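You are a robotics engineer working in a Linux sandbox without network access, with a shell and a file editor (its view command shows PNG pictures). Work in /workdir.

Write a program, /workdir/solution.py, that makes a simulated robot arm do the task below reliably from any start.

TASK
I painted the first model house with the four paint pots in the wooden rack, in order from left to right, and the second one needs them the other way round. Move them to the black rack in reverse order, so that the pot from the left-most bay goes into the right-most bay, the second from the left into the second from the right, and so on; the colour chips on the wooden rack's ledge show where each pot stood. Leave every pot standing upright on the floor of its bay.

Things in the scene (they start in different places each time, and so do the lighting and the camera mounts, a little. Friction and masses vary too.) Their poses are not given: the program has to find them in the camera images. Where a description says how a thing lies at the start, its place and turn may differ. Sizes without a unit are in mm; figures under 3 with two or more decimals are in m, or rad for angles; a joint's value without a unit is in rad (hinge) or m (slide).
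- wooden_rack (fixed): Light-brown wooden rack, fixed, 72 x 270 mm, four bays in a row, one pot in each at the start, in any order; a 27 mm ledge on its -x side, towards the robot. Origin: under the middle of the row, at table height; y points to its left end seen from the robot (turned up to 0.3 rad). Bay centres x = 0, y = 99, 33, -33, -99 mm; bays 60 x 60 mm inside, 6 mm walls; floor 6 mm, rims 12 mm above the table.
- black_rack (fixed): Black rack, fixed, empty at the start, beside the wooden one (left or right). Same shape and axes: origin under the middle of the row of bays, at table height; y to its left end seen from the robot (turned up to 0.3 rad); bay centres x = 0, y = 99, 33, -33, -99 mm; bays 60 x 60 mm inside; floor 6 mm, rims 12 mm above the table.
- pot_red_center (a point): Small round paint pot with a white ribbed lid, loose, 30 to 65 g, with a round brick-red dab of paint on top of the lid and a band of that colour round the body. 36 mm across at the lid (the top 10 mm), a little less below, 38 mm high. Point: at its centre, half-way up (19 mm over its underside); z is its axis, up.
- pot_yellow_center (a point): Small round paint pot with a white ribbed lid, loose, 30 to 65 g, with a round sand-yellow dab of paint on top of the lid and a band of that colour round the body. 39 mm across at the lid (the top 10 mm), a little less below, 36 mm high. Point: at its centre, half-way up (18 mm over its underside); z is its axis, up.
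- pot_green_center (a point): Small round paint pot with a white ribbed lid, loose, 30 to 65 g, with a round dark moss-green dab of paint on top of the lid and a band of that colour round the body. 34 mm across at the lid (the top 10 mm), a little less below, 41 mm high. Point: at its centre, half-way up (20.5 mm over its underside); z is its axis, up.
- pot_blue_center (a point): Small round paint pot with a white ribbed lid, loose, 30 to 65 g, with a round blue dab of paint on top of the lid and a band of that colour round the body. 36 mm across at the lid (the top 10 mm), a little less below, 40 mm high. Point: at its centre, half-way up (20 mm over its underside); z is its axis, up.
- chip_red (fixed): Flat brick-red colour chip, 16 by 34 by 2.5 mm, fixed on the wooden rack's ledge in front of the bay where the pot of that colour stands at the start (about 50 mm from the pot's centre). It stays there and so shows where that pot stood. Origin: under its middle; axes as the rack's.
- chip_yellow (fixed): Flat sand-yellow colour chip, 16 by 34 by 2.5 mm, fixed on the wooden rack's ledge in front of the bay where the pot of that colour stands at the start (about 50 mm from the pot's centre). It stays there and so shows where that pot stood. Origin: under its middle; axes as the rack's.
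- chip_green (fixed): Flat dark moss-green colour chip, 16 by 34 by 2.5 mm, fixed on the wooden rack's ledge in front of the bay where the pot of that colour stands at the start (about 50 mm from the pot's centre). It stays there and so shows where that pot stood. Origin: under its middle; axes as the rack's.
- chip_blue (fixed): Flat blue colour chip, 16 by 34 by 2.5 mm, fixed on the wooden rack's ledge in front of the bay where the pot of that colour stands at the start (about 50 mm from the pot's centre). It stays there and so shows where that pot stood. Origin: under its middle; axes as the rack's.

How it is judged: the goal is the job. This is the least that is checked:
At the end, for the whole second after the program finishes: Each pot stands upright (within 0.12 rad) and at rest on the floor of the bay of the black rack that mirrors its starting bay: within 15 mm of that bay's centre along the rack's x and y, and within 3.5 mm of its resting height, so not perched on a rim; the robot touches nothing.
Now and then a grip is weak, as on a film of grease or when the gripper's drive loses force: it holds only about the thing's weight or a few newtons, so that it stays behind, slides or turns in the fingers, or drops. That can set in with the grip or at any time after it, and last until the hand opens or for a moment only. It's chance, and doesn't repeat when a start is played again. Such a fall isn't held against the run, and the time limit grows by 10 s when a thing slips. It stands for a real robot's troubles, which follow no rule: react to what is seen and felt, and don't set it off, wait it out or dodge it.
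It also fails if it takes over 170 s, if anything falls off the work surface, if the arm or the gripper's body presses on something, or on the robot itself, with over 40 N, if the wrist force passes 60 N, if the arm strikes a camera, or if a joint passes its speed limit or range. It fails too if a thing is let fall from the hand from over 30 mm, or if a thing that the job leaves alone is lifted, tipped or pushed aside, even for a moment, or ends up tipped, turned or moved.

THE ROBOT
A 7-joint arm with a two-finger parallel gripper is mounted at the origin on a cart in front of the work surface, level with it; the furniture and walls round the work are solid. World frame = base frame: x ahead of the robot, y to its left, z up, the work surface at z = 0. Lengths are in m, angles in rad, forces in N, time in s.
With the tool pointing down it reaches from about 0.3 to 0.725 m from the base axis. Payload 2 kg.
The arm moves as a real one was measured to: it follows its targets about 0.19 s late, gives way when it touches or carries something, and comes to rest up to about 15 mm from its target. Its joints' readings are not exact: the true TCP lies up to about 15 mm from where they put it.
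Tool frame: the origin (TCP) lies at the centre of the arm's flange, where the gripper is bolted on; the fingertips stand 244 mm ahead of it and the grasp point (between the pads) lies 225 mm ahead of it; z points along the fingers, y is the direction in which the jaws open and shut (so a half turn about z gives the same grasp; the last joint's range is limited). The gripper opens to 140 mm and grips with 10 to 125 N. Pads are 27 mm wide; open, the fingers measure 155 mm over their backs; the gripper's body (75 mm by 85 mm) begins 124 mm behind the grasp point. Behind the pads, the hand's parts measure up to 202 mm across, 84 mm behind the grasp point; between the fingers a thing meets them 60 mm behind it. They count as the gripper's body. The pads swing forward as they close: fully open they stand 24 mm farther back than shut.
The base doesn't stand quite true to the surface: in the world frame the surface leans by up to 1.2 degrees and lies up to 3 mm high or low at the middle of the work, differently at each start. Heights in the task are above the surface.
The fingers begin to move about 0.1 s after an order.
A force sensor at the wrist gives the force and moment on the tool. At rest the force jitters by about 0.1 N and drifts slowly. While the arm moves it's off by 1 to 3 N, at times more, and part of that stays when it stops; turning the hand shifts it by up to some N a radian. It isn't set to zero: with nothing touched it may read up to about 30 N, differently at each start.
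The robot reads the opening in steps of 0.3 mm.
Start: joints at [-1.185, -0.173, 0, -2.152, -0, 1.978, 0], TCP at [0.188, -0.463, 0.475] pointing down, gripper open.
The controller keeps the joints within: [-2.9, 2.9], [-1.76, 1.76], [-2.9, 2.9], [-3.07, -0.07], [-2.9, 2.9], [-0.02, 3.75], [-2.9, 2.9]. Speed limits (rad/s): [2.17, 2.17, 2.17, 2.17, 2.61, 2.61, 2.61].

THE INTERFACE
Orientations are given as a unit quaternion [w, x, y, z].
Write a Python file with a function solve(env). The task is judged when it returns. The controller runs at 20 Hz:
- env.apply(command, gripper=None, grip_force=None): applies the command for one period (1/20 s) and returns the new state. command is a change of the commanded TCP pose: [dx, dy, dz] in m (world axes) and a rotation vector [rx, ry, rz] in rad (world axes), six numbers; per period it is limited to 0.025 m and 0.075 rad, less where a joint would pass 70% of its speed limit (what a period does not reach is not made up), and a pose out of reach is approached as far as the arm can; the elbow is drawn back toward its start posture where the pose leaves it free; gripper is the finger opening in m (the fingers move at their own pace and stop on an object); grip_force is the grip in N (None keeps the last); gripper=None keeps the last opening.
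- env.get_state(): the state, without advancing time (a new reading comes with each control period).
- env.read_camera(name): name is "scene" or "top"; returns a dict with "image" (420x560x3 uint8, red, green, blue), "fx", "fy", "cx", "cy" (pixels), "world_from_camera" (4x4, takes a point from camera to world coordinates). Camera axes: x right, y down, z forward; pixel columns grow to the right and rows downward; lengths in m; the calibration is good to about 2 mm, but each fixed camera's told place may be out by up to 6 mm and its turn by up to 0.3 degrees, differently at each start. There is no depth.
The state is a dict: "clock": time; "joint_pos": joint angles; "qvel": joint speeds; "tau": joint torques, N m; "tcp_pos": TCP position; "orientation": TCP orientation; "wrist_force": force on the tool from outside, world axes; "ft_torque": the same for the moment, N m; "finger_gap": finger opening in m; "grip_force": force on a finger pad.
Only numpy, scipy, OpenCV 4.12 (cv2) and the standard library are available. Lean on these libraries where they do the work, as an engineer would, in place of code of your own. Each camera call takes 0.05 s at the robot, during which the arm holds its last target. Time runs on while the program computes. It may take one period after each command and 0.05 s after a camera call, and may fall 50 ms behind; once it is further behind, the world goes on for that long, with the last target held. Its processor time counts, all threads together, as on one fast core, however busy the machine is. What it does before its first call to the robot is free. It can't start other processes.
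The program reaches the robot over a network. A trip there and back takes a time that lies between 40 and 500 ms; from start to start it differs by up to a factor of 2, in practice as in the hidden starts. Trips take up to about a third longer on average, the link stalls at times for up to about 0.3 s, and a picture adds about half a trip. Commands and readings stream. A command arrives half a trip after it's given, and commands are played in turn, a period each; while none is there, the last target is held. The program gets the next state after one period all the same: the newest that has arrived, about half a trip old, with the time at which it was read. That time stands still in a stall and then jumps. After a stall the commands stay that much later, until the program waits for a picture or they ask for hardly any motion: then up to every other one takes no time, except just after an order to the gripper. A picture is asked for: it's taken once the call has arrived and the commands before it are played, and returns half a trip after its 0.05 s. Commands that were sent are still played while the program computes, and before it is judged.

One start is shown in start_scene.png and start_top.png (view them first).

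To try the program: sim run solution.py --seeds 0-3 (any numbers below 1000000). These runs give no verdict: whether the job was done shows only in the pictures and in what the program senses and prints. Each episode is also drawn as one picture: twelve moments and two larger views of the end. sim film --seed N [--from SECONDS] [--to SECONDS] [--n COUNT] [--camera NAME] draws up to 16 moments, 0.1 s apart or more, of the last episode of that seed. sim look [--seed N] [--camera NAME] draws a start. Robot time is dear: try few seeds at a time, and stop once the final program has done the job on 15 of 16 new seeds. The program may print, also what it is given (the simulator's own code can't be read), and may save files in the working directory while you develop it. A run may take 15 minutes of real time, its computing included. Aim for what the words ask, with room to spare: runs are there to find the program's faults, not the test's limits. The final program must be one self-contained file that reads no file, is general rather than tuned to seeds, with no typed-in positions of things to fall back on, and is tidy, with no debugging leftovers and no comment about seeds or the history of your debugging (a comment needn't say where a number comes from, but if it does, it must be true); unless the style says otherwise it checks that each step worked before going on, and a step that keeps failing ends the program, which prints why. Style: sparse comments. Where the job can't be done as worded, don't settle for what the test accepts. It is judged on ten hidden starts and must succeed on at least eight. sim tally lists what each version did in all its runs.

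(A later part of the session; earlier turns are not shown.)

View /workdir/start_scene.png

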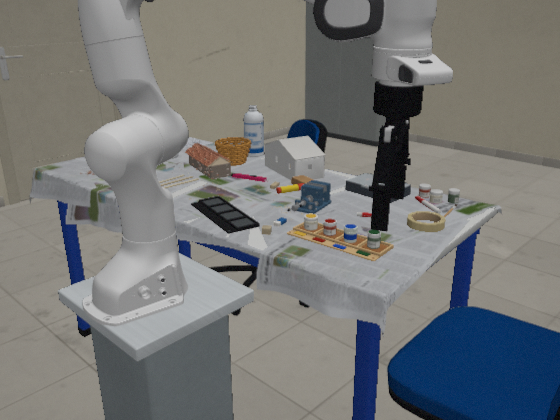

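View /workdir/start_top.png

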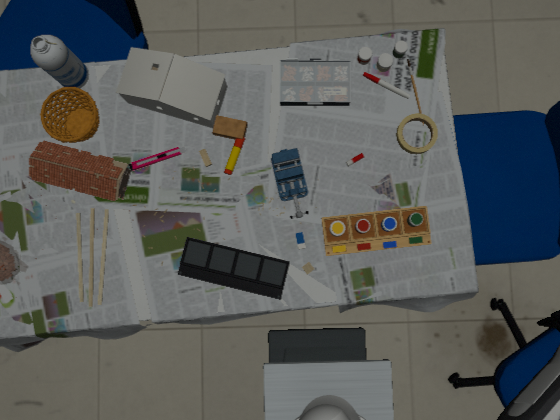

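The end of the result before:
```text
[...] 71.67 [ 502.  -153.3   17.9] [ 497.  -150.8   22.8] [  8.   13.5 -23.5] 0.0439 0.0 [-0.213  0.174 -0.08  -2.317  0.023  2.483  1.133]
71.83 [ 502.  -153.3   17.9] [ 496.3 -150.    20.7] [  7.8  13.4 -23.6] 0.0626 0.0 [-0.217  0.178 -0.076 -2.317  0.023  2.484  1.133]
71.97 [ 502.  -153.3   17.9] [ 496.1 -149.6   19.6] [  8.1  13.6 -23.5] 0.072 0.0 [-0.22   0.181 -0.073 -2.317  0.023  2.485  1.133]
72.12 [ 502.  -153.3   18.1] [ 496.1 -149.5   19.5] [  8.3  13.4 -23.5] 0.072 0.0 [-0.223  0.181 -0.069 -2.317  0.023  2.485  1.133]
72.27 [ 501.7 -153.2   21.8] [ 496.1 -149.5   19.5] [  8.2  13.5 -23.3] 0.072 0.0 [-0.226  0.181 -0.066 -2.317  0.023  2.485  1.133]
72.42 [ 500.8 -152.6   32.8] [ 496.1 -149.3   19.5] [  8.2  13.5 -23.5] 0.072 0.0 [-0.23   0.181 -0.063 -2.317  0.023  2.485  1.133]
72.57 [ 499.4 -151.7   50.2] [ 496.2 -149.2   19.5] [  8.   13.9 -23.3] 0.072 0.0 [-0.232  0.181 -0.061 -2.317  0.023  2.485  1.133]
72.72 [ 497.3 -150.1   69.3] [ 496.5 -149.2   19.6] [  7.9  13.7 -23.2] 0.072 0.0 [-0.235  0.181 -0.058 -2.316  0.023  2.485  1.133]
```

```bash
cd /workdir; python3 - <<'E'
s=open('solution.py').read()
def between(a,b,new):
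    global s
    i=s.index(a);j=s.index(b,i);s=s[:i]+new+s[j:]
def rep(a,b):
    global s
    assert a in s,a; s=s.replace(a,b)
between("    def nudge(","class Job",'''    def settle(self):
        """Wait until the commands sent have been played and the fingers are still."""
        played = self.state["clock"] + self.lag + 0.05
        trail = {}
        for _ in range(50):
            self.hold()
            trail[self.state["clock"]] = np.append(self.raw_tip, self.gap)
            recent = list(trail.values())[-4:]
            if self.state["clock"] > played and len(recent) == 4 and np.ptp(recent, axis=0).max() < 0.001:
                return

    def slack(self):
        """How far joint friction keeps the fingertips from the command they are now answering."""
        age = round(self.lag / PERIOD)
        return self.raw_tip - np.mean(self.history[-age - 2:-age + 3], axis=0)

    def descend(self, point, speed, overshoot=0.0):
        """Steer down to a point, or until something is touched; returns the error that is left."""
        goal = point - self.offset(point)
        free = self.state["wrist_force"][2]
        height, sag, steps_at_end = self.sent_tip[2] - goal[2], 0.0, 0
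        for _ in range(140):
            error, slack = self.raw_tip - goal, self.slack()
            near, astray = error[2] < 0.01, np.linalg.norm(error[:2])
            load = self.state["wrist_force"][2] - free
            if load > (TOUCH_FORCE if near else BUMP_FORCE):
                self.unload(sag)
                break
            if not near and load < TOUCH_FORCE / 2:
                sag += 0.15 * (slack[2] - sag)
            if astray < 0.006 or not 0.005 < height < 0.015:
                height = max(height - speed * PERIOD, -overshoot)
            steps_at_end += height <= -overshoot
            overdue = steps_at_end * PERIOD - self.lag
            if overdue > (0 if overshoot or astray < 0.002 else 1.2):
                break
            step = at_height(0.3 * (goal - slack - self.sent_tip), goal[2] + height - sag - self.sent_tip[2])
            self.send(self.sent_tip + step.clip(-0.002, 0.002), self.sent_angles)
        print("DBG descend", self.state["clock"], ((self.raw_tip - goal) * 1e3).round(1), round(load, 1))
        return self.raw_tip - goal

    def unload(self, sag):
        """Take the command back up to where the fingertips were stopped."""
        for z in np.linspace(self.sent_tip[2], self.raw_tip[2] - sag - 0.001, 4)[1:]:
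            self.send(at_height(self.sent_tip, z), self.sent_angles)

    def set_gap(self, gap):
        for opening in np.linspace(self.gap, gap, 7)[1:]:
            self.hold(opening)
        self.settle()

    def look(self, camera):
        asked = self.state["clock"]
        reading = self.env.read_camera(camera)
        self.state = self.env.get_state()
        self.trips.append(np.clip((self.state["clock"] - asked - PERIOD) / 1.5, 0.05, 0.7))
        view = View(reading, self.whites.get(camera))
        self.whites[camera] = view.white
        return view


''')
rep("        self.trips = []\n","        self.history = []\n        self.trips = []\n        self.whites = {}\n")
rep("        self.sent_tip, self.sent_angles = tip, angles\n","        self.sent_tip, self.sent_angles = tip, angles\n        self.history.append(tip)\n")
rep("    def offset(",'''    @property
    def lag(self):
        """The time from giving a command to reading its effect."""
        return np.median(self.trips) + 0.27

    def offset(''')
between("        if not (arm.move([(tip + 0.007","        arm.set_gap(pot.width",'''        free = arm.state["wrist_force"][2]
        if not arm.move([(tip + 0.03 * UP, MEDIUM)], abort=lambda: arm.state["wrist_force"][2] - free > BUMP_FORCE):
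            return False
        if abs(arm.descend(tip, 0.03)).max() > 0.008:
            return False
''')
rep(", (end + (HOVER + 0.007) * UP, SLOW)]","]")
rep("HOVER = 0.013\n","")
rep("GRIP_FORCE = 30\n","GRIP_FORCE = 30\nTOUCH_FORCE, BUMP_FORCE = 3, 8\n")
between("    def set_down(","        held = ",'''    def set_down(self, pot, tip):
        arm = self.arm
        arm.settle()
        if not self.holds(pot):
            return False
        arm.descend(tip, 0.018, overshoot=0.006)
''')
rep("0.5 * self.miss","0.35 * self.miss")
open('solution.py','w').write(s)
E
cat solution.py dev/wrap.txt > dev/run.py && sim run dev/run.py --seeds 3 | grep -v "DBG tip"
```

```text
seed 3: ran (14.27 s, 0.29 s of it while the program computed)
  peaks (forces smoothed over 0.04 s; joint_speed as a share of its limit): {'wrist_N': 1.79, 'joint_speed': 0.32}
  printed:
    DBG scene shift [ 0.515 -0.153  0.   ] 0.05 [-2.9  0.2] 0.3673211
    DBG scene shift [0.48  0.366 0.   ] -0.2 [-1.7  0.6] 0.62087476
    wooden rack, left to right: red, blue, yellow, green
    DBG sight 5.2583 [ 0.63  -0.145  0.129] [-5.2 -1.1 -1.7] [ 0.09 -0.08 -0.14  0.02]
    stopped: the fingertips can't be made out in both cameras
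    rec 75810
seed 3 drawn, picture: /workdir/pics/film_10_3.png
1 run
```

```bash
cd /workdir; cat > dev/t3.py <<'E'
import sys,pickle;sys.path.insert(0,'.')
from solution import *
log,pics=pickle.load(open(f'dev/rec_{sys.argv[1]}.pkl','rb'))
ref={n:View(r) for n,r,s in pics[:2]};T=[]
for n,r,s in pics[2:10]:
    v=View(r,ref[n].white);q=Rotation.from_quat(s['orientation'],scalar_first=True);tip=s['tcp_pos']+q.apply(.244*UP)
    u=find_fingertips(v,ref[n],tip,q);print(tip.round(3));o=v.project(tip).astype(int)-40
    im=cv2.resize((v.rgb[o[1]:o[1]+80,o[0]:o[0]+80,::-1]*190).clip(0,255).astype('u1'),None,fx=5,fy=5,interpolation=cv2.INTER_CUBIC)
    for p in outline(v,tip+q.apply(SHUT_FINGER_CORNERS))[0][::4]+(0 if u is None else u-v.project(tip)):cv2.circle(im,tuple(int(x) for x in (p-o+.5)*5),1,(0,0,255),-1)
    T.append(im)
cv2.imwrite('m.png',np.vstack([np.hstack(T[::2]),np.hstack(T[1::2])]))
E
python3 dev/t3.py 75810
```

View /workdir/m.png

```text
DBG tip [0.3 2.4] 0.5377699
[ 0.63  -0.145  0.129]
DBG tip [-3.6  1.2] 0.57650745
[ 0.63  -0.145  0.129]
DBG tip [3.8 2.6] 0.29761177
[0.362 0.385 0.13 ]
DBG tip [12.   2.7] 0.1434659
[0.362 0.385 0.13 ]
DBG tip [3.6 2.3] 0.19215912
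[0.391 0.378 0.13 ]
DBG tip [-1.6  2.7] 0.21902138
[0.391 0.378 0.13 ]
DBG tip [10.6 13. ] 0.1840908
[0.404 0.438 0.13 ]
DBG tip [10.9  8.2] 0.13864483
[0.404 0.438 0.13 ]
```

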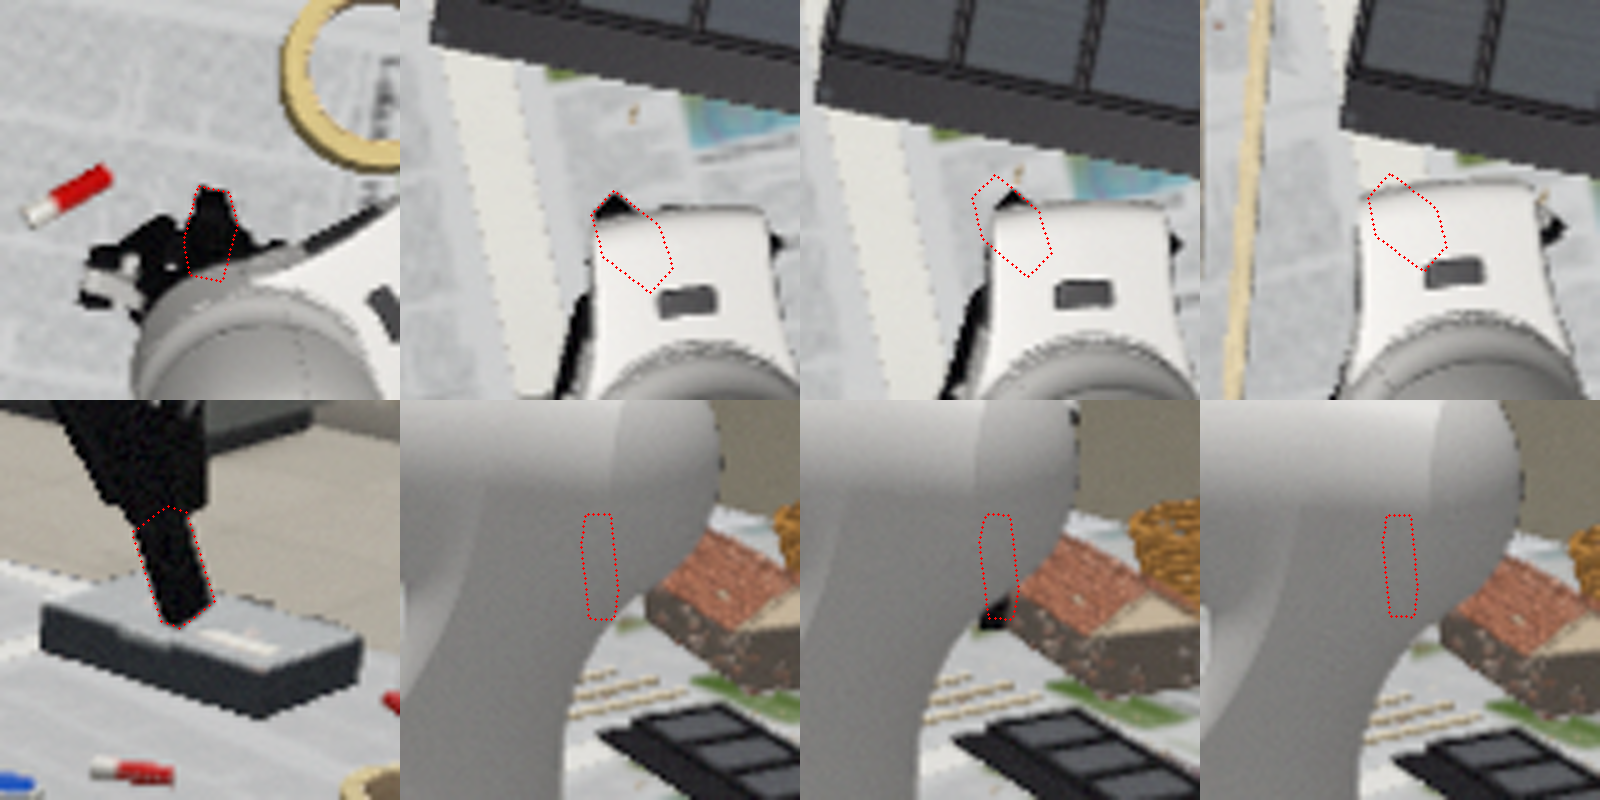

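```bash
cd /workdir; cat > dev/ed.py <<'E'
s=open('solution.py').read()
def between(a,b,new):
    global s
    i=s.index(a);j=s.index(b,i);s=s[:i]+new+s[j:]
def rep(a,b):
    global s
    assert a in s,a; s=s.replace(a,b)
def save(): open('solution.py','w').write(s)
E
PYTHONPATH=dev python3 - <<'E'
from ed import *
between("    def sighting_spots","    def sight_fing",'''    def sighting_spots(self, rack):
        """Places near a rack, best first, that both cameras see against a light background."""
        spots = rack.world(box(np.linspace(-0.12, 0.12, 13), np.linspace(-0.16, 0.16, 17), [0.13]))
        reach = np.linalg.norm(spots[:, :2], axis=1)
        rays = spots - self.scene.eye
        past_shoulder = abs(np.cross(spots, rays)[:, 2]) / np.linalg.norm(rays[:, :2], axis=1)
        spots = spots[(reach > 0.5) & (reach < 0.68) & (past_shoulder > 0.18)]
        score = -4 * np.linalg.norm((spots - rack.origin)[:, :2], axis=1)
        for view in (self.top, self.scene):
            light = cv2.blur(np.clip(3 * view.value - 1.2, 0, 1), (21, 21))
            score += 2 * sample(light, view.project(spots)[None])[0]
        chosen = []
        for spot in spots[np.argsort(-score)]:
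            if all(level_distance(spot, other) > 0.05 for other in chosen):
                chosen.append(spot)
        return chosen[:MAX_TRIES]

''')
rep("(rack)[:9:3]","(rack)");rep("lean=0.48","lean=0.55");rep("contrast > 0.25","contrast > 0.33")
save()
E
cat solution.py dev/wrap.txt > dev/run.py && sim run dev/run.py --seeds 3-4
```

```text
seed 3: ran (73.36 s, 0.65 s of it while the program computed)
  peaks (forces smoothed over 0.04 s; joint_speed as a share of its limit): {'wrist_N': 4.35, 'joint_speed': 0.56}
  printed:
    DBG scene shift [ 0.515 -0.153  0.   ] 0.05 [-2.9  0.2] 0.3673211
    DBG scene shift [0.48  0.366 0.   ] -0.2 [-1.7  0.6] 0.62087476
    wooden rack, left to right: red, blue, yellow, green
    DBG tip [0.9 2.3] 0.5743886
    DBG tip [-3.5  1.7] 0.43798664
    DBG sight 5.175 [ 0.489 -0.114  0.128] [-5.1 -2.3 -2.5] [ 0.01 -0.01 -0.02  0.  ]
    DBG tip [3.5 2.7] 0.373545
    DBG tip [-1.9  1.9] 0.41400436
    DBG sight 8.45 [0.564 0.369 0.13 ] [-6.4 -7.5 -2. ] [-0.1   0.11  0.21  0.01]
    DBG descend 14.35 [ 1.2 -0.5  2.1] -0.6
    DBG grip red 0.034128 29.557102125836536
    DBG descend 21.65 [ 0.2 -0.5  1.2] 6.8
    DBG after deliver 24.5917 red [-1.6 -1.9  0. ] True
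    DBG descend 28.325 [ 0.7 -0.4  1.9] 0.6
    DBG grip blue 0.033496 29.70652278034322
    DBG descend 36.2583 [-0.5 -1.   2.8] 3.2
    DBG after deliver 39.3417 blue [-2.3 -1.4  0. ] True
    DBG descend 43.2083 [0.9 0.2 2. ] 0.3
    DBG grip yellow 0.037287999999999995 29.764943718910217
    DBG descend 51.9083 [-0.5 -0.6  2.5] 3.2
    DBG after deliver 55.2167 yellow [-2.2 -0.1  0. ] True
    DBG descend 59.2917 [0.8 1.4 2. ] -0.8
    DBG grip green 0.032232 29.67439368367195
    DBG descend 68.3917 [-1.2 -1.1  4.8] 6.1
    DBG after deliver 71.8333 green [-2.  -0.2  0. ] True
    black rack, left to right: green, yellow, blue, red
    rec 75810
seed 4: ran (71.62 s, 0.68 s of it while the program computed)
  peaks (forces smoothed over 0.04 s; joint_speed as a share of its limit): {'wrist_N': 5.92, 'joint_speed': 0.52}
  printed:
    DBG scene shift [0.478 0.231 0.   ] -0.25 [ 0.5 -0.5] 0.23509891
    DBG scene shift [ 0.488 -0.157  0.   ] -0.2 [ 0.9 -1. ] 0.4262319
    wooden rack, left to right: blue, green, yellow, red
    DBG tip [-5.   5.1] 0.5502783
    DBG tip [-4.3  2.1] 0.4674929
    DBG sight 5.3833 [ 0.439 -0.289  0.129] [-10.2   8.7  -7.5] [ 0.48 -0.42 -0.64  0.12]
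    DBG tip [-0.7  4.1] 0.53186345
    DBG tip [-2.8  2.3] 0.46281707
    DBG sight 8.85 [0.47  0.209 0.129] [-9.4  3.  -7.2] [-0.16  0.19  0.32  0.  ]
    DBG descend 15.0083 [0.5 0.1 2. ] -0.9
    DBG grip blue 0.033496 29.630441162735224
    DBG descend 23.7583 [0.3 1.1 2.5] 3.4
    DBG after deliver 27.075 blue [2.6 2.9 0. ] True
    DBG descend 30.8 [ 0.5 -0.7  2.3] 0.8
    DBG grip green 0.032232 29.67748498544097
    DBG descend 38.9167 [-2.8  1.7  1.7] 5.8
    DBG after deliver 42.425 green [2.1 2.2 0. ] True
    DBG descend 46.0083 [0.8 0.5 2.1] -1.1
    DBG grip yellow 0.037287999999999995 29.793280139565468
    DBG descend 53.45 [-0.   0.2  1.6] 11.0
    DBG after deliver 56.5583 yellow [-0.9 -0.2  0. ] True
    DBG descend 59.9833 [0.3 0.3 1.9] -1.9
    DBG grip red 0.03476 17.983385450206697
    DBG descend 66.9833 [-0.  -0.  -1.1] 2.3
    DBG after deliver 70.0667 red [-2. -0.  0.] True
    black rack, left to right: red, yellow, green, blue
    rec 12256
    WEAK 60.8833 67.3833 18.0
seed 3 drawn, picture: /workdir/pics/film_12_3.png
seed 4 drawn, picture: /workdir/pics/film_12_4.png
2 run
```

```bash
cd /workdir; cat > dev/fault.txt <<'E'

_deliver, _carry = Job.deliver, Job.carry
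def deliver(j, pot):
    arm = j.arm
    if pot.name == TIP and not hasattr(j, "tipped"):
        j.tipped = 1; b = j.poses[pot].centre; p = j.black.world([-0.11, 0.02, 0])
        j.grip(pot, at_height(b, .026), j.wooden.yaw)
        arm.move([(at_height(b, .12), MEDIUM), (at_height(p, .12), FAST)], bearing(p) + DY, SG * .95)
        arm.move([(p + .03 * UP, MEDIUM)]); arm.settle(); arm.set_gap(.06)
        arm.move([(at_height(p, .11), MEDIUM)])
        return False
    return _deliver(j, pot)
def carry(j, pot, start, end, yaw):
    if pot.name == DROP and not hasattr(j, "dropped"):
        j.dropped = 1; send = j.arm.send; n = [0]
        def s(t, a, g=None):
            n[0] += 1; send(t, a, {WHEN: 0.046, WHEN + 5: 0.016}.get(n[0], g))
        j.arm.send = s
    return _carry(j, pot, start, end, yaw)
Job.deliver, Job.carry = deliver, carry
E
(cat solution.py; echo 'TIP,DROP,DY,SG,WHEN="green","red",.6,1,30'; cat dev/fault.txt dev/wrap.txt) > dev/runf.py; sim run dev/runf.py --seeds 5 | grep -v "DBG tip"
```

```text
seed 5: ran (131.38 s, 1.5 s of it while the program computed)
  peaks (forces smoothed over 0.04 s; joint_speed as a share of its limit): {'wrist_N': 15.77, 'joint_speed': 0.53}
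  printed:
    DBG scene shift [ 0.45  -0.196  0.   ] -0.14 [0.7 2.2] 0.28313905
    DBG scene shift [0.494 0.279 0.   ] -0.28 [-1.5  0.2] 0.59270275
    wooden rack, left to right: green, blue, yellow, red
    DBG sight 4.6417 [ 0.392 -0.308  0.129] [-6.8  8.3  1.1] [-0.13  0.11  0.16 -0.03]
    DBG sight 8.0417 [0.544 0.24  0.13 ] [-6.4 -1.9 -4.1] [ 0. -0. -0.  0.]
    DBG descend 13.8917 [1.5 0.5 1. ] -0.6
    DBG grip green 0.031916 29.548802264034748
    no hold on the green pot at 23 s; looking for it
    DBG lying green [ 0.193 -0.586  0.017] [-0.68  0.74  0.  ] -39
    DBG lying green [ 0.193 -0.586  0.017] [ 0.68 -0.74 -0.  ] 10
    DBG lying green [0.387 0.324 0.017] [-0.95  0.32  0.  ] 78
    DBG lying green [0.387 0.324 0.017] [ 0.95 -0.32 -0.  ] 135
    DBG after deliver 30.3417 green [-80.2 140.7   0. ] False
    DBG descend 35.75 [ 0.4  0.4 -0. ] -0.8
    DBG grip green 0.031599999999999996 29.49003629386425
    DBG descend 41.75 [-0.4 -0.1 -2.5] 3.1
    DBG lying green [ 0.191 -0.586  0.017] [-0.68  0.74  0.  ] -37
    DBG lying green [ 0.191 -0.586  0.017] [ 0.68 -0.74 -0.  ] 9
    DBG lying green [0.501 0.315 0.023] [-0.59  0.81  0.  ] 52
    DBG lying green [0.501 0.315 0.023] [ 0.59 -0.81 -0.  ] 100
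    DBG after stand_up 47.95 green [ 33.7 131.2   0. ] False
    DBG descend 53.4583 [0.2 1.9 1.2] -0.3
    DBG grip green 0.029071999999999997 30.441500544548035
    DBG descend 61.5583 [ 0.5  0.4 -5.7] 2.9
    DBG lying green [ 0.193 -0.586  0.017] [-0.73 -0.68  0.  ] -244
    DBG lying green [ 0.193 -0.586  0.017] [ 0.73  0.68 -0.  ] -8
    DBG lying green [0.504 0.306 0.023] [-0.72 -0.7   0.  ] -193
    DBG lying green [0.504 0.306 0.023] [ 0.72  0.7  -0.  ] 47
    DBG after stand_up 69.0333 green [ 37.1 122.9   0. ] False
    DBG descend 74.7083 [ 0.7 -0.4  0.6] -1.1
    DBG grip green 0.030652 29.496811777353287
    DBG descend 82.7083 [0.3 0.6 0.5] 3.2
    DBG lying green [0.502 0.319 0.023] [-0.72 -0.7   0.  ] -135
    DBG lying green [0.502 0.319 0.023] [ 0.72  0.7  -0.  ] 21
    DBG after stand_up 89.0083 green [ 34.8 135.6   0. ] False
    DBG descend 94.8583 [ 1.8 -0.7 -5. ] -0.2
    DBG grip green 0.030968 33.03384482424008
    DBG descend 103.4667 [ 2.6  1.6 -1.3] 6.7
    DBG lying green [ 0.191 -0.586  0.017] [-0.68  0.74  0.  ] -37
    DBG lying green [ 0.191 -0.586  0.017] [ 0.68 -0.74 -0.  ] 9
    DBG lying green [0.502 0.324 0.023] [-0.72 -0.7   0.  ] -109
    DBG lying green [0.502 0.324 0.023] [ 0.72  0.7  -0.  ] 20
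    DBG after stand_up 109.8417 green [ 34.9 140.7   0. ] False
    DBG descend 115.5 [ 1.3 -0.7  0.7] 0.3
    DBG grip green 0.030652 30.119527000933886
    DBG descend 123.6083 [0.2 0.6 0.2] 4.2
    DBG lying green [ 0.191 -0.586  0.017] [-0.68  0.74  0.  ] -37
    DBG lying green [ 0.191 -0.586  0.017] [ 0.68 -0.74 -0.  ] 9
    DBG lying green [0.501 0.321 0.023] [-0.7   0.72  0.  ] 47
    DBG lying green [0.501 0.321 0.023] [ 0.7  -0.72 -0.  ] 90
    DBG after stand_up 129.7833 green [ 33.6 136.9   0. ] False
    stopped: the green pot still lies on its side after 5 tries
    rec 92145
seed 5 drawn, picture: /workdir/pics/film_13_5.png
1 run
```

```bash
cd /workdir; cp dev/rec_92145.pkl dev/rec_A.pkl; cat > dev/v4.py <<'E'
import sys,pickle;sys.path.insert(0,'.')
from solution import *
log,pics=pickle.load(open(f'dev/rec_{sys.argv[1]}.pkl','rb'))
P=eval(sys.argv[2]);T=[];k=0
for i in range(7,len(pics)):
  if pics[i][0]=='scene':
    col=[]
    for n,r,s in pics[i-1:i+1]:
        v=View(r);o=v.project(np.array([*P[min(k,len(P)-1)],.02])).astype(int)-20
        col.append(cv2.resize((v.rgb[o[1]:o[1]+40,o[0]:o[0]+40,::-1]*190).clip(0,255).astype('u1'),None,fx=7,fy=7,interpolation=cv2.INTER_CUBIC))
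    T.append(np.vstack(col));k+=1
cv2.imwrite('m.png',np.hstack(T))
E
python3 dev/v4.py A "[(.387,.324),(.5,.315)]"; python3 dev/v2.py A 52.5 57.5 | cut -c1-100
```

View /workdir/m.png

```text
52.56 [516.  320.1  42.5] [504.2 313.7  56.1] [  3.8 -19.3  -3.1] 0.072 0.0 [ 0.013  0.62   0.22  -1
52.72 [516.5 319.9  36.9] [506.5 315.7  53.5] [  4.8 -18.1  -3.4] 0.072 0.0 [ 0.013  0.631  0.223 -1
52.86 [516.6 319.6  31.3] [508.  316.4  49.4] [  4.4 -18.5  -2.8] 0.072 0.0 [ 0.013  0.642  0.224 -1
53.01 [516.6 319.2  26.2] [508.9 316.8  44.2] [  3.9 -18.7  -3.6] 0.072 0.0 [ 0.013  0.654  0.224 -1
53.16 [516.4 318.7  24.5] [509.3 317.1  38.5] [  4.2 -18.4  -3.4] 0.072 0.0 [ 0.013  0.665  0.225 -1
53.3 [516.4 318.3  24.4] [509.5 317.2  33.3] [  4.6 -18.6  -2.8] 0.072 0.0 [ 0.013  0.675  0.225 -1.
53.46 [516.3 317.8  24.4] [509.3 317.4  28.9] [  4.1 -19.1  -3. ] 0.072 0.0 [ 0.013  0.683  0.226 -1
53.61 [516.3 317.8  24.4] [509.4 317.5  27.9] [  4.3 -18.2  -2.7] 0.072 0.0 [ 0.011  0.686  0.227 -1
53.76 [516.3 317.8  24.4] [509.9 317.5  28.4] [  4.4 -18.5  -2.5] 0.072 0.0 [ 0.009  0.686  0.229 -1
53.9 [516.3 317.8  24.4] [510.4 317.4  28.8] [  4.5 -18.8  -2.7] 0.0452 0.0 [ 0.007  0.686  0.231 -1
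54.05 [516.3 317.8  24.4] [511.1 316.8  29.1] [  4.3 -19.6  -2. ] 0.0291 30.4 [ 0.004  0.686  0.233 
54.22 [516.3 317.8  24.4] [511.3 316.4  29.3] [  3.9 -19.1  -2.5] 0.0291 30.4 [ 0.002  0.686  0.234 
54.36 [516.3 317.8  24.5] [511.1 316.5  29.3] [  4.2 -19.3  -2.1] 0.0291 30.4 [ 0.002  0.686  0.235 
54.52 [515.9 317.6  26.2] [511.1 316.4  29.4] [  4.3 -19.   -2.5] 0.0291 30.4 [ 0.     0.686  0.237 
54.67 [514.9 317.3  31.2] [511.  316.4  29.5] [  4.3 -19.1  -2.6] 0.0291 30.4 [-1.000e-03  6.870e-01
  8.360e-01]
54.8 [513.2 316.8  39. ] [511.  316.5  29.6] [  4.2 -18.9  -2.8] 0.0291 30.4 [-0.002  0.687  0.239 -
54.84 [511.3 316.3  47.5] [511.  316.5  29.7] [  4.1 -18.8  -2.8] 0.0291 30.4 [-0.002  0.687  0.24  
55.12 [510.  315.9  53.9] [511.6 318.   32. ] [  4.7 -18.2  -3.7] 0.0291 30.3 [-0.008  0.685  0.247 
55.26 [509.3 315.7  56.8] [512.3 318.7  33.8] [  4.3 -18.5  -4.3] 0.0291 30.3 [-0.009  0.683  0.25  
55.41 [509.2 315.6  57.3] [514.5 319.4  38.3] [  4.  -18.9  -4.8] 0.0291 30.3 [-0.011  0.675  0.252 
55.56 [509.2 315.6  57.4] [518.  319.8  44.9] [  4.7 -19.3  -2.5] 0.0291 30.3 [-0.013  0.663  0.255 
55.71 [509.2 315.6  57.6] [519.9 319.8  50. ] [  4.2 -18.4  -3.3] 0.0291 30.3 [-0.014  0.653  0.256 
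55.87 [509.3 315.4  58. ] [519.6 319.5  51.8] [  4.  -18.5  -3.4] 0.0291 30.3 [-0.014  0.647  0.256 
56.01 [509.3 315.3  58.4] [518.  319.4  52.4] [  4.6 -18.4  -3.8] 0.0291 30.3 [-0.014  0.643  0.257 
56.16 [509.4 315.2  58.9] [515.8 317.8  53.7] [  4.1 -19.6  -3.7] 0.0291 30.3 [-0.01   0.625  0.259 
56.32 [509.4 315.   59.4] [518.  318.8  53.5] [  4.4 -19.   -3.9] 0.0291 30.3 [ 0.018  0.582  0.259 
56.46 [509.4 314.9  59.9] [517.7 323.6  54.6] [  4.  -18.2  -4. ] 0.0291 30.3 [ 0.064  0.528  0.256 
56.6 [509.5 314.8  60.3] [515.7 326.9  56. ] [  3.9 -16.4  -2.5] 0.0291 30.3 [ 0.123  0.472  0.243 -
56.76 [509.5 314.6  60.8] [513.5 326.8  56.7] [  3.9 -16.6  -2.3] 0.0291 30.3 [ 0.193  0.418  0.221 
56.9 [509.6 314.5  61.3] [511.9 324.7  56.7] [  4.2 -17.2  -1.8] 0.0291 30.3 [ 0.257  0.381  0.198 -
57.05 [509.6 314.4  61.8] [510.4 322.4  56.5] [  4.1 -16.   -4.9] 0.0291 30.3 [ 0.329  0.352  0.171 
57.21 [509.6 314.3  62.3] [508.6 320.4  56.7] [  3.6 -16.9  -3.1] 0.0291 30.3 [ 0.408  0.334  0.139 
57.37 [509.6 314.2  62.7] [508.  319.5  57.1] [  2.5 -17.   -4. ] 0.0291 30.3 [ 0.489  0.327  0.107 
57.51 [509.7 314.1  63.2] [509.2 321.1  57.9] [  3.2 -15.8  -3.5] 0.0291 30.3 [ 0.561  0.327  0.079 
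57.66 [509.7 314.   63.7] [506.3 320.   59.7] [  3.6 -15.6  -3.8] 0.0291 30.3 [ 0.635  0.329  0.051 
57.82 [509.7 313.9  64.1] [501.  315.9  60.4] [  2.7 -16.2  -4.4] 0.0291 30.3 [ 0.712  0.342  0.025 
57.96 [509.7 313.8  64.4] [498.9 313.3  61.2] [  1.7 -16.5  -5.1] 0.0291 30.3 [ 0.779  0.37   0.003 
58.1 [509.7 313.8  64.4] [498.4 311.7  61.6] [  2.7 -15.9  -3.6] 0.0291 30.3 [ 0.843  0.411 -0.019 -
58.26 [509.7 313.8  64.4] [498.3 311.6  60.8] [  1.6 -15.   -5. ] 0.0291 30.3 [ 0.909  0.464 -0.042 
58.41 [509.7 313.8  64.4] [499.  313.3  58.5] [  2.4 -14.6  -5.9] 0.0291 30.3 [ 0.955  0.509 -0.063 
58.57 [509.7 313.8  64.4] [501.4 314.6  56.5] [  1.9 -14.9  -5.9] 0.0291 30.3 [ 0.981  0.536 -0.081 
58.71 [509.7 313.8  64.4] [504.5 314.1  57. ] [  2.5 -15.5  -5.8] 0.0291 30.3 [ 0.99   0.542 -0.094 
58.87 [509.7 313.8  64.4] [507.2 312.8  58.9] [  2.5 -15.8  -4.7] 0.0291 30.3 [ 0.997  0.543 -0.104 
59.01 [509.7 313.8  64.4] [508.2 312.3  60.1] [  2.6 -15.8  -5.1] 0.0291 30.3 [ 1.004  0.543 -0.112 
59.13 [509.7 313.8  64.4] [508.7 312.3  61. ] [  2.5 -15.7  -5. ] 0.0291 30.3 [ 1.01   0.543 -0.119 
59.31 [510.2 314.7  62.8] [509.3 312.2  62.1] [  2.7 -15.4  -5.2] 0.0291 30.3 [ 1.019  0.543 -0.128 
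59.46 [510.  315.2  60.4] [510.  311.7  62.8] [  2.3 -15.7  -5.1] 0.0291 30.3 [ 1.026  0.544 -0.135 
59.6 [509.5 315.7  57.6] [510.5 311.3  63.3] [  2.3 -15.   -4.7] 0.0291 30.3 [ 1.032  0.544 -0.142 -
59.75 [509.3 316.6  54.3] [510.8 310.7  63. ] [  2.2 -15.4  -5.1] 0.0291 30.3 [ 1.038  0.547 -0.148 
59.91 [509.1 317.7  50.6] [510.7 310.2  61.7] [  2.2 -15.3  -5.1] 0.0291 30.3 [ 1.044  0.551 -0.154 
60.05 [508.9 318.7  46.9] [510.2 309.9  59.8] [  2.2 -15.7  -5.3] 0.0291 30.3 [ 1.049  0.557 -0.159 
60.21 [509.1 319.7  43.2] [509.4 309.9  57.2] [  3.1 -15.4  -4.6] 0.0291 30.3 [ 1.055  0.564 -0.164 
60.35 [509.6 320.6  39.6] [508.7 310.1  54.5] [  2.4 -15.9  -4.7] 0.0291 30.3 [ 1.06   0.572 -0.168 
60.51 [510.1 321.4  36.1] [508.  310.4  51.3] [  1.8 -15.2  -4.9] 0.0291 30.3 [ 1.066  0.581 -0.173 
60.66 [510.6 322.1  32.6] [507.9 311.2  47.9] [  2.2 -15.7  -5.2] 0.0291 30.3 [ 1.07   0.59  -0.177 
60.81 [510.9 322.3  29.4] [508.4 312.   44.3] [  2.7 -15.9  -5.5] 0.0291 30.3 [ 1.074  0.6   -0.182 
60.96 [511.  322.4  26.6] [508.9 312.8  40.7] [  2.1 -15.9  -4.8] 0.0291 30.3 [ 1.077  0.609 -0.186 
61.12 [511.  322.5  23.9] [509.5 313.5  37. ] [  1.8 -15.2  -5.1] 0.0291 30.3 [ 1.08   0.619 -0.191 
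61.26 [510.9 322.3  23. ] [509.8 313.9  33.9] [  2.7 -15.7  -4.6] 0.0291 30.3 [ 1.083  0.626 -0.195 
61.42 [510.8 322.2  23. ] [510.1 314.1  30.7] [  2.4 -15.4  -5.5] 0.0291 30.3 [ 1.086  0.633 -0.199 
61.56 [510.7 322.   23. ] [510.2 314.1  28.5] [  1.6 -15.5  -2.1] 0.0291 30.4 [ 1.089  0.638 -0.203 
61.72 [510.7 322.   23. ] [510.5 314.1  28.6] [  2.1 -15.4  -4.3] 0.0291 30.3 [ 1.094  0.64  -0.207 
61.86 [510.7 322.   23. ] [510.5 314.1  28.6] [  2.2 -15.6  -4.6] 0.0291 30.3 [ 1.096  0.64  -0.211 
62.01 [510.7 322.   23. ] [510.4 314.1  28.5] [  2.3 -15.5  -4.8] 0.0386 0.0 [ 1.099  0.641 -0.214 -
62.16 [510.7 322.   23. ] [510.5 314.1  28.3] [  2.1 -15.5  -4.9] 0.0597 0.0 [ 1.102  0.642 -0.217 -
62.32 [510.7 322.   23. ] [510.5 314.1  28.3] [  2.4 -15.3  -4.8] 0.072 0.0 [ 1.104  0.642 -0.22  -1
62.46 [510.7 322.   23.2] [510.5 314.1  28.3] [  2.2 -15.6  -4.7] 0.072 0.0 [ 1.107  0.642 -0.222 -1
```

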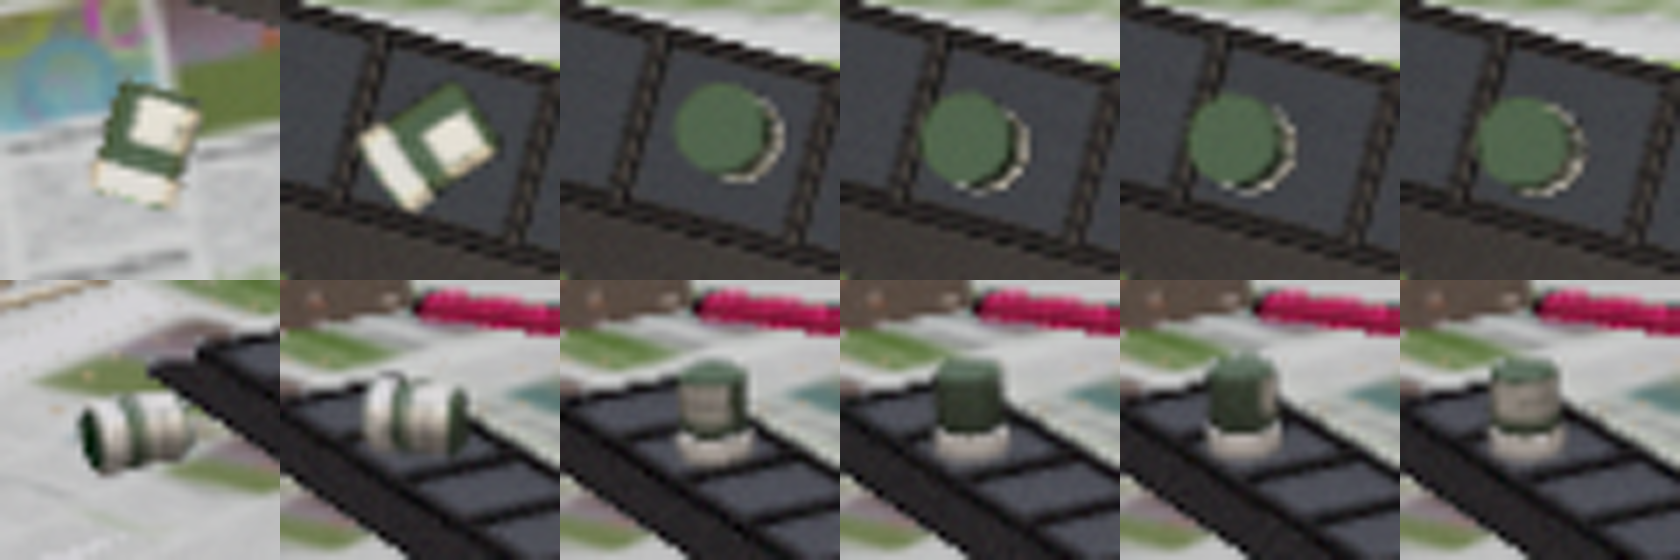

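```bash
cd /workdir; PYTHONPATH=dev python3 - <<'E'
from ed import *
between("Pot = named","Pose = ",'''Pot = namedtuple("Pot", "name width height coloured_jar hue hue_span saturation", defaults=[None])
POTS = (
    Pot("red", 0.036, 0.038, True, 6, 14),
    Pot("yellow", 0.039, 0.036, False, 52, 14),
    Pot("green", 0.034, 0.041, True, 132, 36),
    Pot("blue", 0.036, 0.040, False, 220, 24),
)
''')
between("def pot_surface","def standing_mask","")
between("def colour_agreement","def lying_axis",'''def likeness(view, pot, pose, shift):
    """How well a picture shows paint and white where a pot in this pose has them."""
    strength = np.clip(1.5 * view.saturation / pot.saturation - 0.2, 0, 1)
    paint = view.tint(pot.hue, pot.hue_span + 8, 0, value=0.08) * strength
    white = np.clip(view.rgb.min(axis=2), 0, 1.2)
    spokes = Rotation.align_vectors(pose.axis, UP)[0].apply(CIRCLE)
    radius, half = pot.width / 2, pot.height / 2
    sight = (view.eye - pose.centre) / np.linalg.norm(view.eye - pose.centre)

    def ring(channel, level, size):
        points = pose.centre + level * pose.axis + size * spokes
        return sample(channel, view.project(points)[None] + shift)[0]

    def belt(channel, levels):
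        facing = np.clip(spokes @ sight - 0.3, 0, 1)
        return np.mean([ring(channel, level, radius) * facing for level in levels])

    def face(side):
        facing = np.clip(side * pose.axis @ sight - 0.15, 0, 1)
        return facing * (ring(paint, side * half, 0.45 * radius).mean() - 0.4)

    lid, jar = half - np.array([0.002, 0.005, 0.008]), np.linspace(0.002 - half, half - 0.012, 8)
    return (face(1) + face(-1) * (1 if pot.coloured_jar else -0.5)
            + 2 * belt(paint, jar) + 2 * belt(white - 0.5 - paint, lid))


''')
rep("def tint(self, hue, span, saturation=0.3):","def tint(self, hue, span, saturation, value=0.2):")
rep("(self.value > 0.2)","(self.value > value)")
between("        blobs = ndimage.binary_opening","    def survey",'''        blobs = ndimage.binary_opening(blobs).astype(np.uint8)
        scale = view.eye[2] / view.focal[0]
        strays = []
        for contour in cv2.findContours(blobs, cv2.RETR_EXTERNAL, cv2.CHAIN_APPROX_NONE)[0]:
            middle, size, _ = cv2.minAreaRect(contour)
            ahead = view.back_project(np.array(middle), 0)[0] > GRID[0, 0, 0]
            if ahead and 0.022 < min(size) * scale and max(size) * scale < 0.06:
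                strays.append(contour)
        return strays

    def find_fallen(self, top, scene, pot, strays):
        """The pose of a pot that lies on its side or stands on its lid."""
        poses = []
        for contour in strays:
            rectangle = cv2.minAreaRect(contour)
            pixel = np.array(rectangle[0])
            ground = self.ground(top.back_project(pixel, pot.width / 2))
            print("DBG fill", cv2.contourArea(cv2.convexHull(contour)) / np.prod(rectangle[1]), ellipse_misfit(contour))
            if ellipse_misfit(contour) < 0.055:
                poses.append(Pose(top.back_project(pixel, ground + pot.height / 2), -UP))
            else:
                centre, axis = top.back_project(pixel, ground + pot.width / 2), lying_axis(top, rectangle)
                poses += [Pose(centre, axis), Pose(centre, -axis)]
        if not poses:
            raise Failure(f"the {pot.name} pot can't be found")

        def score(pose):
            rack = min(self.racks, key=lambda rack: level_distance(rack.origin, pose.centre))
            return likeness(top, pot, pose, 0) + likeness(scene, pot, pose, self.scene_shifts[rack])

        for pose in poses: print("DBG lying", pot.name, pose.centre.round(3), pose.axis.round(2), round(score(pose), 2))
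        return max(poses, key=score)

''')
rep("self.find_lying","self.find_fallen");rep('"""Rectangles round','"""Outlines of')
rep("def lying_axis",'''def ellipse_misfit(contour):
    middle, size, angle = cv2.fitEllipse(contour)
    turn = cv2.getRotationMatrix2D((0, 0), angle, 1)[:, :2]
    return np.linalg.norm(2 * (contour[:, 0] - middle) @ turn.T / size, axis=1).std()


def lying_axis''')
save()
E
cat > dev/t2.py <<'E'
import sys,pickle;sys.path.insert(0,'.')
from solution import *
log,pics=pickle.load(open(f'dev/rec_{sys.argv[1]}.pkl','rb'))
class E:
    def get_state(s):return log[0][2]
    def apply(s,*a,**k):return log[0][2]
    def read_camera(s,n):return [p[1] for p in pics if p[0]==n][0]
j=Job(E())
for i in range(7,len(pics)):
  if pics[i][0]=='scene' and (len(sys.argv)<3 or i==len(pics)-1):
    top=View(pics[i-1][1],j.top.white);sc=View(pics[i][1],j.scene.white)
    j.poses={p:j.find_standing(top,p) for p in j.pots};st=j.find_strays(top)
    for p in j.pots:
        if not j.poses[p]:print(p.name,j.find_fallen(top,sc,p,st))
E
python3 dev/t2.py A; python3 dev/t2.py 48227 last
cat > dev/t4.py <<'E'
import sys,pickle,glob;sys.path.insert(0,'.')
from solution import *
import collections
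for f in glob.glob('dev/rec_*.pkl'):
  log,pics=pickle.load(open(f,'rb'));v0=View(pics[0][1]);w=find_rack(v0,v0.woodiness(),'w');b=find_rack(v0,v0.blackness(),'b');out=collections.defaultdict(list)
  for n,r,s in pics[:1]+pics[6:]:
    if n!='top':continue
    view=View(r,v0.white)
    for pot in read_order(v0,w):
      mask = view.tint(pot.hue, pot.hue_span, 0.55 * pot.saturation).astype(np.uint8)
      mask = cv2.morphologyEx(mask, cv2.MORPH_OPEN, cv2.getStructuringElement(cv2.MORPH_ELLIPSE, (5, 5)))
      radius = pot.width / 2 * view.focal[0] / (view.eye[2] - pot.height)
      for c in cv2.findContours(mask, cv2.RETR_LIST, cv2.CHAIN_APPROX_NONE)[0]:
        if len(c)<16:continue
        m,sz,_=cv2.fitEllipse(c);p=view.back_project(np.array(m),.045)
        if min(sz)>1.1*radius and max(sz)<2.4*radius and (w.covers(p) or b.covers(p)):
            bd=sample(view.rgb.min(axis=2), m + 0.88 * radius * CIRCLE[None, :, :2])
            out[pot.name].append([min(sz)/radius,max(sz)/radius,np.percentile(bd,25),np.median(bd)])
  for k,v in out.items():print(f,k,np.min(v,0).round(2),np.max(v,0).round(2))
E
python3 dev/t4.py | sort -k2,2
```

```text
DBG scene shift [ 0.45  -0.196  0.   ] -0.14 [0.7 2.2] 0.28313905
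DBG scene shift [0.494 0.279 0.   ] -0.28 [-1.5  0.2] 0.59270275
DBG fill 0.9160444059787257 0.09486737677906838
DBG lying green [0.387 0.325 0.017] [-0.96  0.28  0.  ] 0.51
DBG lying green [0.387 0.325 0.017] [ 0.96 -0.28 -0.  ] 0.24
green Pose(centre=array([0.38718427, 0.32489851, 0.017     ]), axis=array([-0.9593834 ,  0.28210548,  0.        ]))
DBG fill 0.902546416351532 0.10993896902312492
DBG lying green [0.501 0.315 0.023] [-0.58  0.82  0.  ] 0.4
DBG lying green [0.501 0.315 0.023] [ 0.58 -0.82 -0.  ] 0.16
green Pose(centre=array([0.50090833, 0.31475277, 0.023     ]), axis=array([-0.57563677,  0.81770552,  0.        ]))
DBG fill 0.7974358974358975 0.05657569884325114
DBG lying green [0.505 0.307 0.023] [-1.    0.01  0.  ] -0.09
DBG lying green [0.505 0.307 0.023] [ 1.   -0.01 -0.  ] -0.05
green Pose(centre=array([0.5051206 , 0.30712639, 0.023     ]), axis=array([ 0.99998148, -0.0060868 , -0.        ]))
DBG fill 0.8095238608336613 0.040917734049330835
DBG lying green [0.501 0.319 0.026] [-0. -0. -1.] 0.41
green Pose(centre=array([0.50122474, 0.3192002 , 0.0265    ]), axis=array([-0., -0., -1.]))
DBG fill 0.7975610782894571 0.047936217589713705
DBG lying green [0.501 0.324 0.026] [-0. -0. -1.] 0.42
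green Pose(centre=array([0.50119943, 0.32390635, 0.0265    ]), axis=array([-0., -0., -1.]))
DBG fill 0.7994989110451287 0.042877424737379585
DBG lying green [0.501 0.319 0.026] [-0. -0. -1.] 0.29
green Pose(centre=array([0.50122474, 0.3192002 , 0.0265    ]), axis=array([-0., -0., -1.]))
DBG scene shift [0.5   0.265 0.   ] -0.25 [-2.2 -1.4] 0.35948306
DBG scene shift [ 0.536 -0.178  0.   ] -0.27 [-2.2  1.3] 0.5837019
DBG fill 0.918139263561677 0.10319965911493897
DBG fill 0.912457247775681 0.08751987275557885
DBG fill 0.9060059163409886 0.09599372921557184
DBG lying red [0.403 0.244 0.018] [-0.34  0.94  0.  ] 0.13
DBG lying red [0.403 0.244 0.018] [ 0.34 -0.94 -0.  ] 0.15
DBG lying red [ 0.452 -0.099  0.018] [-0.4  -0.92  0.  ] -0.18
DBG lying red [ 0.452 -0.099  0.018] [ 0.4   0.92 -0.  ] -0.05
DBG lying red [ 0.528 -0.221  0.024] [-0.41 -0.91  0.  ] 0.93
DBG lying red [ 0.528 -0.221  0.024] [ 0.41  0.91 -0.  ] 0.21
red Pose(centre=array([ 0.52796904, -0.22141955,  0.024     ]), axis=array([-0.4053199 , -0.91417492,  0.        ]))
DBG fill 0.918139263561677 0.10319965911493897
DBG fill 0.912457247775681 0.08751987275557885
DBG fill 0.9060059163409886 0.09599372921557184
DBG lying blue [0.403 0.244 0.018] [-0.34  0.94  0.  ] 0.32
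DBG lying blue [0.403 0.244 0.018] [ 0.34 -0.94 -0.  ] 0.1
DBG lying blue [ 0.452 -0.099  0.018] [-0.4  -0.92  0.  ] -0.07
DBG lying blue [ 0.452 -0.099  0.018] [ 0.4   0.92 -0.  ] 0.54
DBG lying blue [ 0.528 -0.221  0.024] [-0.41 -0.91  0.  ] -0.07
DBG lying blue [ 0.528 -0.221  0.024] [ 0.41  0.91 -0.  ] 0.07
blue Pose(centre=array([ 0.45163294, -0.09863921,  0.018     ]), axis=array([ 0.40173223,  0.91575718, -0.        ]))
DBG fill 0.918139263561677 0.10319965911493897
DBG fill 0.912457247775681 0.08751987275557885
DBG fill 0.9060059163409886 0.09599372921557184
DBG lying yellow [0.403 0.244 0.02 ] [-0.34  0.94  0.  ] 0.16
DBG lying yellow [0.403 0.244 0.02 ] [ 0.34 -0.94 -0.  ] 0.51
DBG lying yellow [ 0.452 -0.098  0.02 ] [-0.4  -0.92  0.  ] -0.24
DBG lying yellow [ 0.452 -0.098  0.02 ] [ 0.4   0.92 -0.  ] 0.38
DBG lying yellow [ 0.528 -0.221  0.026] [-0.41 -0.91  0.  ] -0.04
DBG lying yellow [ 0.528 -0.221  0.026] [ 0.41  0.91 -0.  ] 0.08
yellow Pose(centre=array([0.40344245, 0.24366135, 0.0195    ]), axis=array([ 0.34360367, -0.93911475, -0.        ]))
dev/rec_12256.pkl blue [1.37 1.38 0.95 0.99] [1.38 1.42 0.96 1.02]
dev/rec_17471.pkl blue [1.31 1.41 0.86 0.92] [1.37 1.41 0.87 0.92]
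dev/rec_41208.pkl blue [1.32 1.39 0.96 0.97] [1.38 1.42 0.99 1.03]
dev/rec_48227.pkl blue [1.33 1.43 0.93 0.97] [1.33 1.43 0.93 0.98]
dev/rec_75810.pkl blue [1.32 1.42 1.   1.02] [1.38 1.43 1.01 1.05]
dev/rec_92145.pkl blue [1.36 1.44 0.96 1.01] [1.36 1.44 0.97 1.02]
dev/rec_A.pkl blue [1.36 1.44 0.96 1.01] [1.36 1.44 0.97 1.02]
dev/rec_12256.pkl green [1.45 1.48 0.64 0.7 ] [1.46 1.5  0.7  0.73]
dev/rec_17471.pkl green [1.38 1.44 0.61 0.66] [1.42 1.49 0.62 0.75]
dev/rec_41208.pkl green [1.37 1.49 0.6  0.71] [1.43 1.5  0.69 0.77]
dev/rec_48227.pkl green [1.39 1.49 0.66 0.7 ] [1.43 1.49 0.66 0.71]
dev/rec_75810.pkl green [1.39 1.47 0.68 0.73] [1.43 1.48 0.71 0.74]
dev/rec_92145.pkl green [1.23 1.52 0.26 0.36] [1.5  1.92 0.69 0.75]
dev/rec_A.pkl green [1.23 1.52 0.26 0.36] [1.5  1.92 0.69 0.75]
dev/rec_12256.pkl red [1.3  1.48 0.8  0.86] [1.41 1.49 0.87 0.93]
dev/rec_17471.pkl red [1.29 1.39 0.84 0.91] [1.3  1.44 0.88 0.93]
dev/rec_41208.pkl red [1.32 1.41 0.8  0.89] [1.38 1.42 0.87 0.92]
dev/rec_48227.pkl red [1.31 1.4  0.23 0.31] [1.53 1.67 0.84 0.88]
dev/rec_75810.pkl red [1.35 1.41 0.87 0.91] [1.35 1.43 0.89 0.97]
dev/rec_92145.pkl red [1.36 1.53 0.8  0.86] [1.36 1.53 0.82 0.88]
dev/rec_A.pkl red [1.36 1.53 0.8  0.86] [1.36 1.53 0.82 0.88]
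dev/rec_12256.pkl yellow [1.31 1.34 0.99 1.02] [1.32 1.36 1.   1.04]
dev/rec_17471.pkl yellow [1.26 1.31 1.04 1.07] [1.27 1.32 1.06 1.08]
dev/rec_41208.pkl yellow [1.3  1.34 1.04 1.08] [1.32 1.37 1.06 1.11]
dev/rec_48227.pkl yellow [1.3  1.3  0.31 0.51] [1.94 2.23 0.98 1.07]
dev/rec_75810.pkl yellow [1.31 1.34 0.95 1.05] [1.31 1.35 1.02 1.07]
dev/rec_92145.pkl yellow [1.3  1.35 0.93 1.01] [1.3  1.35 0.95 1.02]
dev/rec_A.pkl yellow [1.3  1.35 0.93 1.01] [1.3  1.35 0.95 1.02]
```

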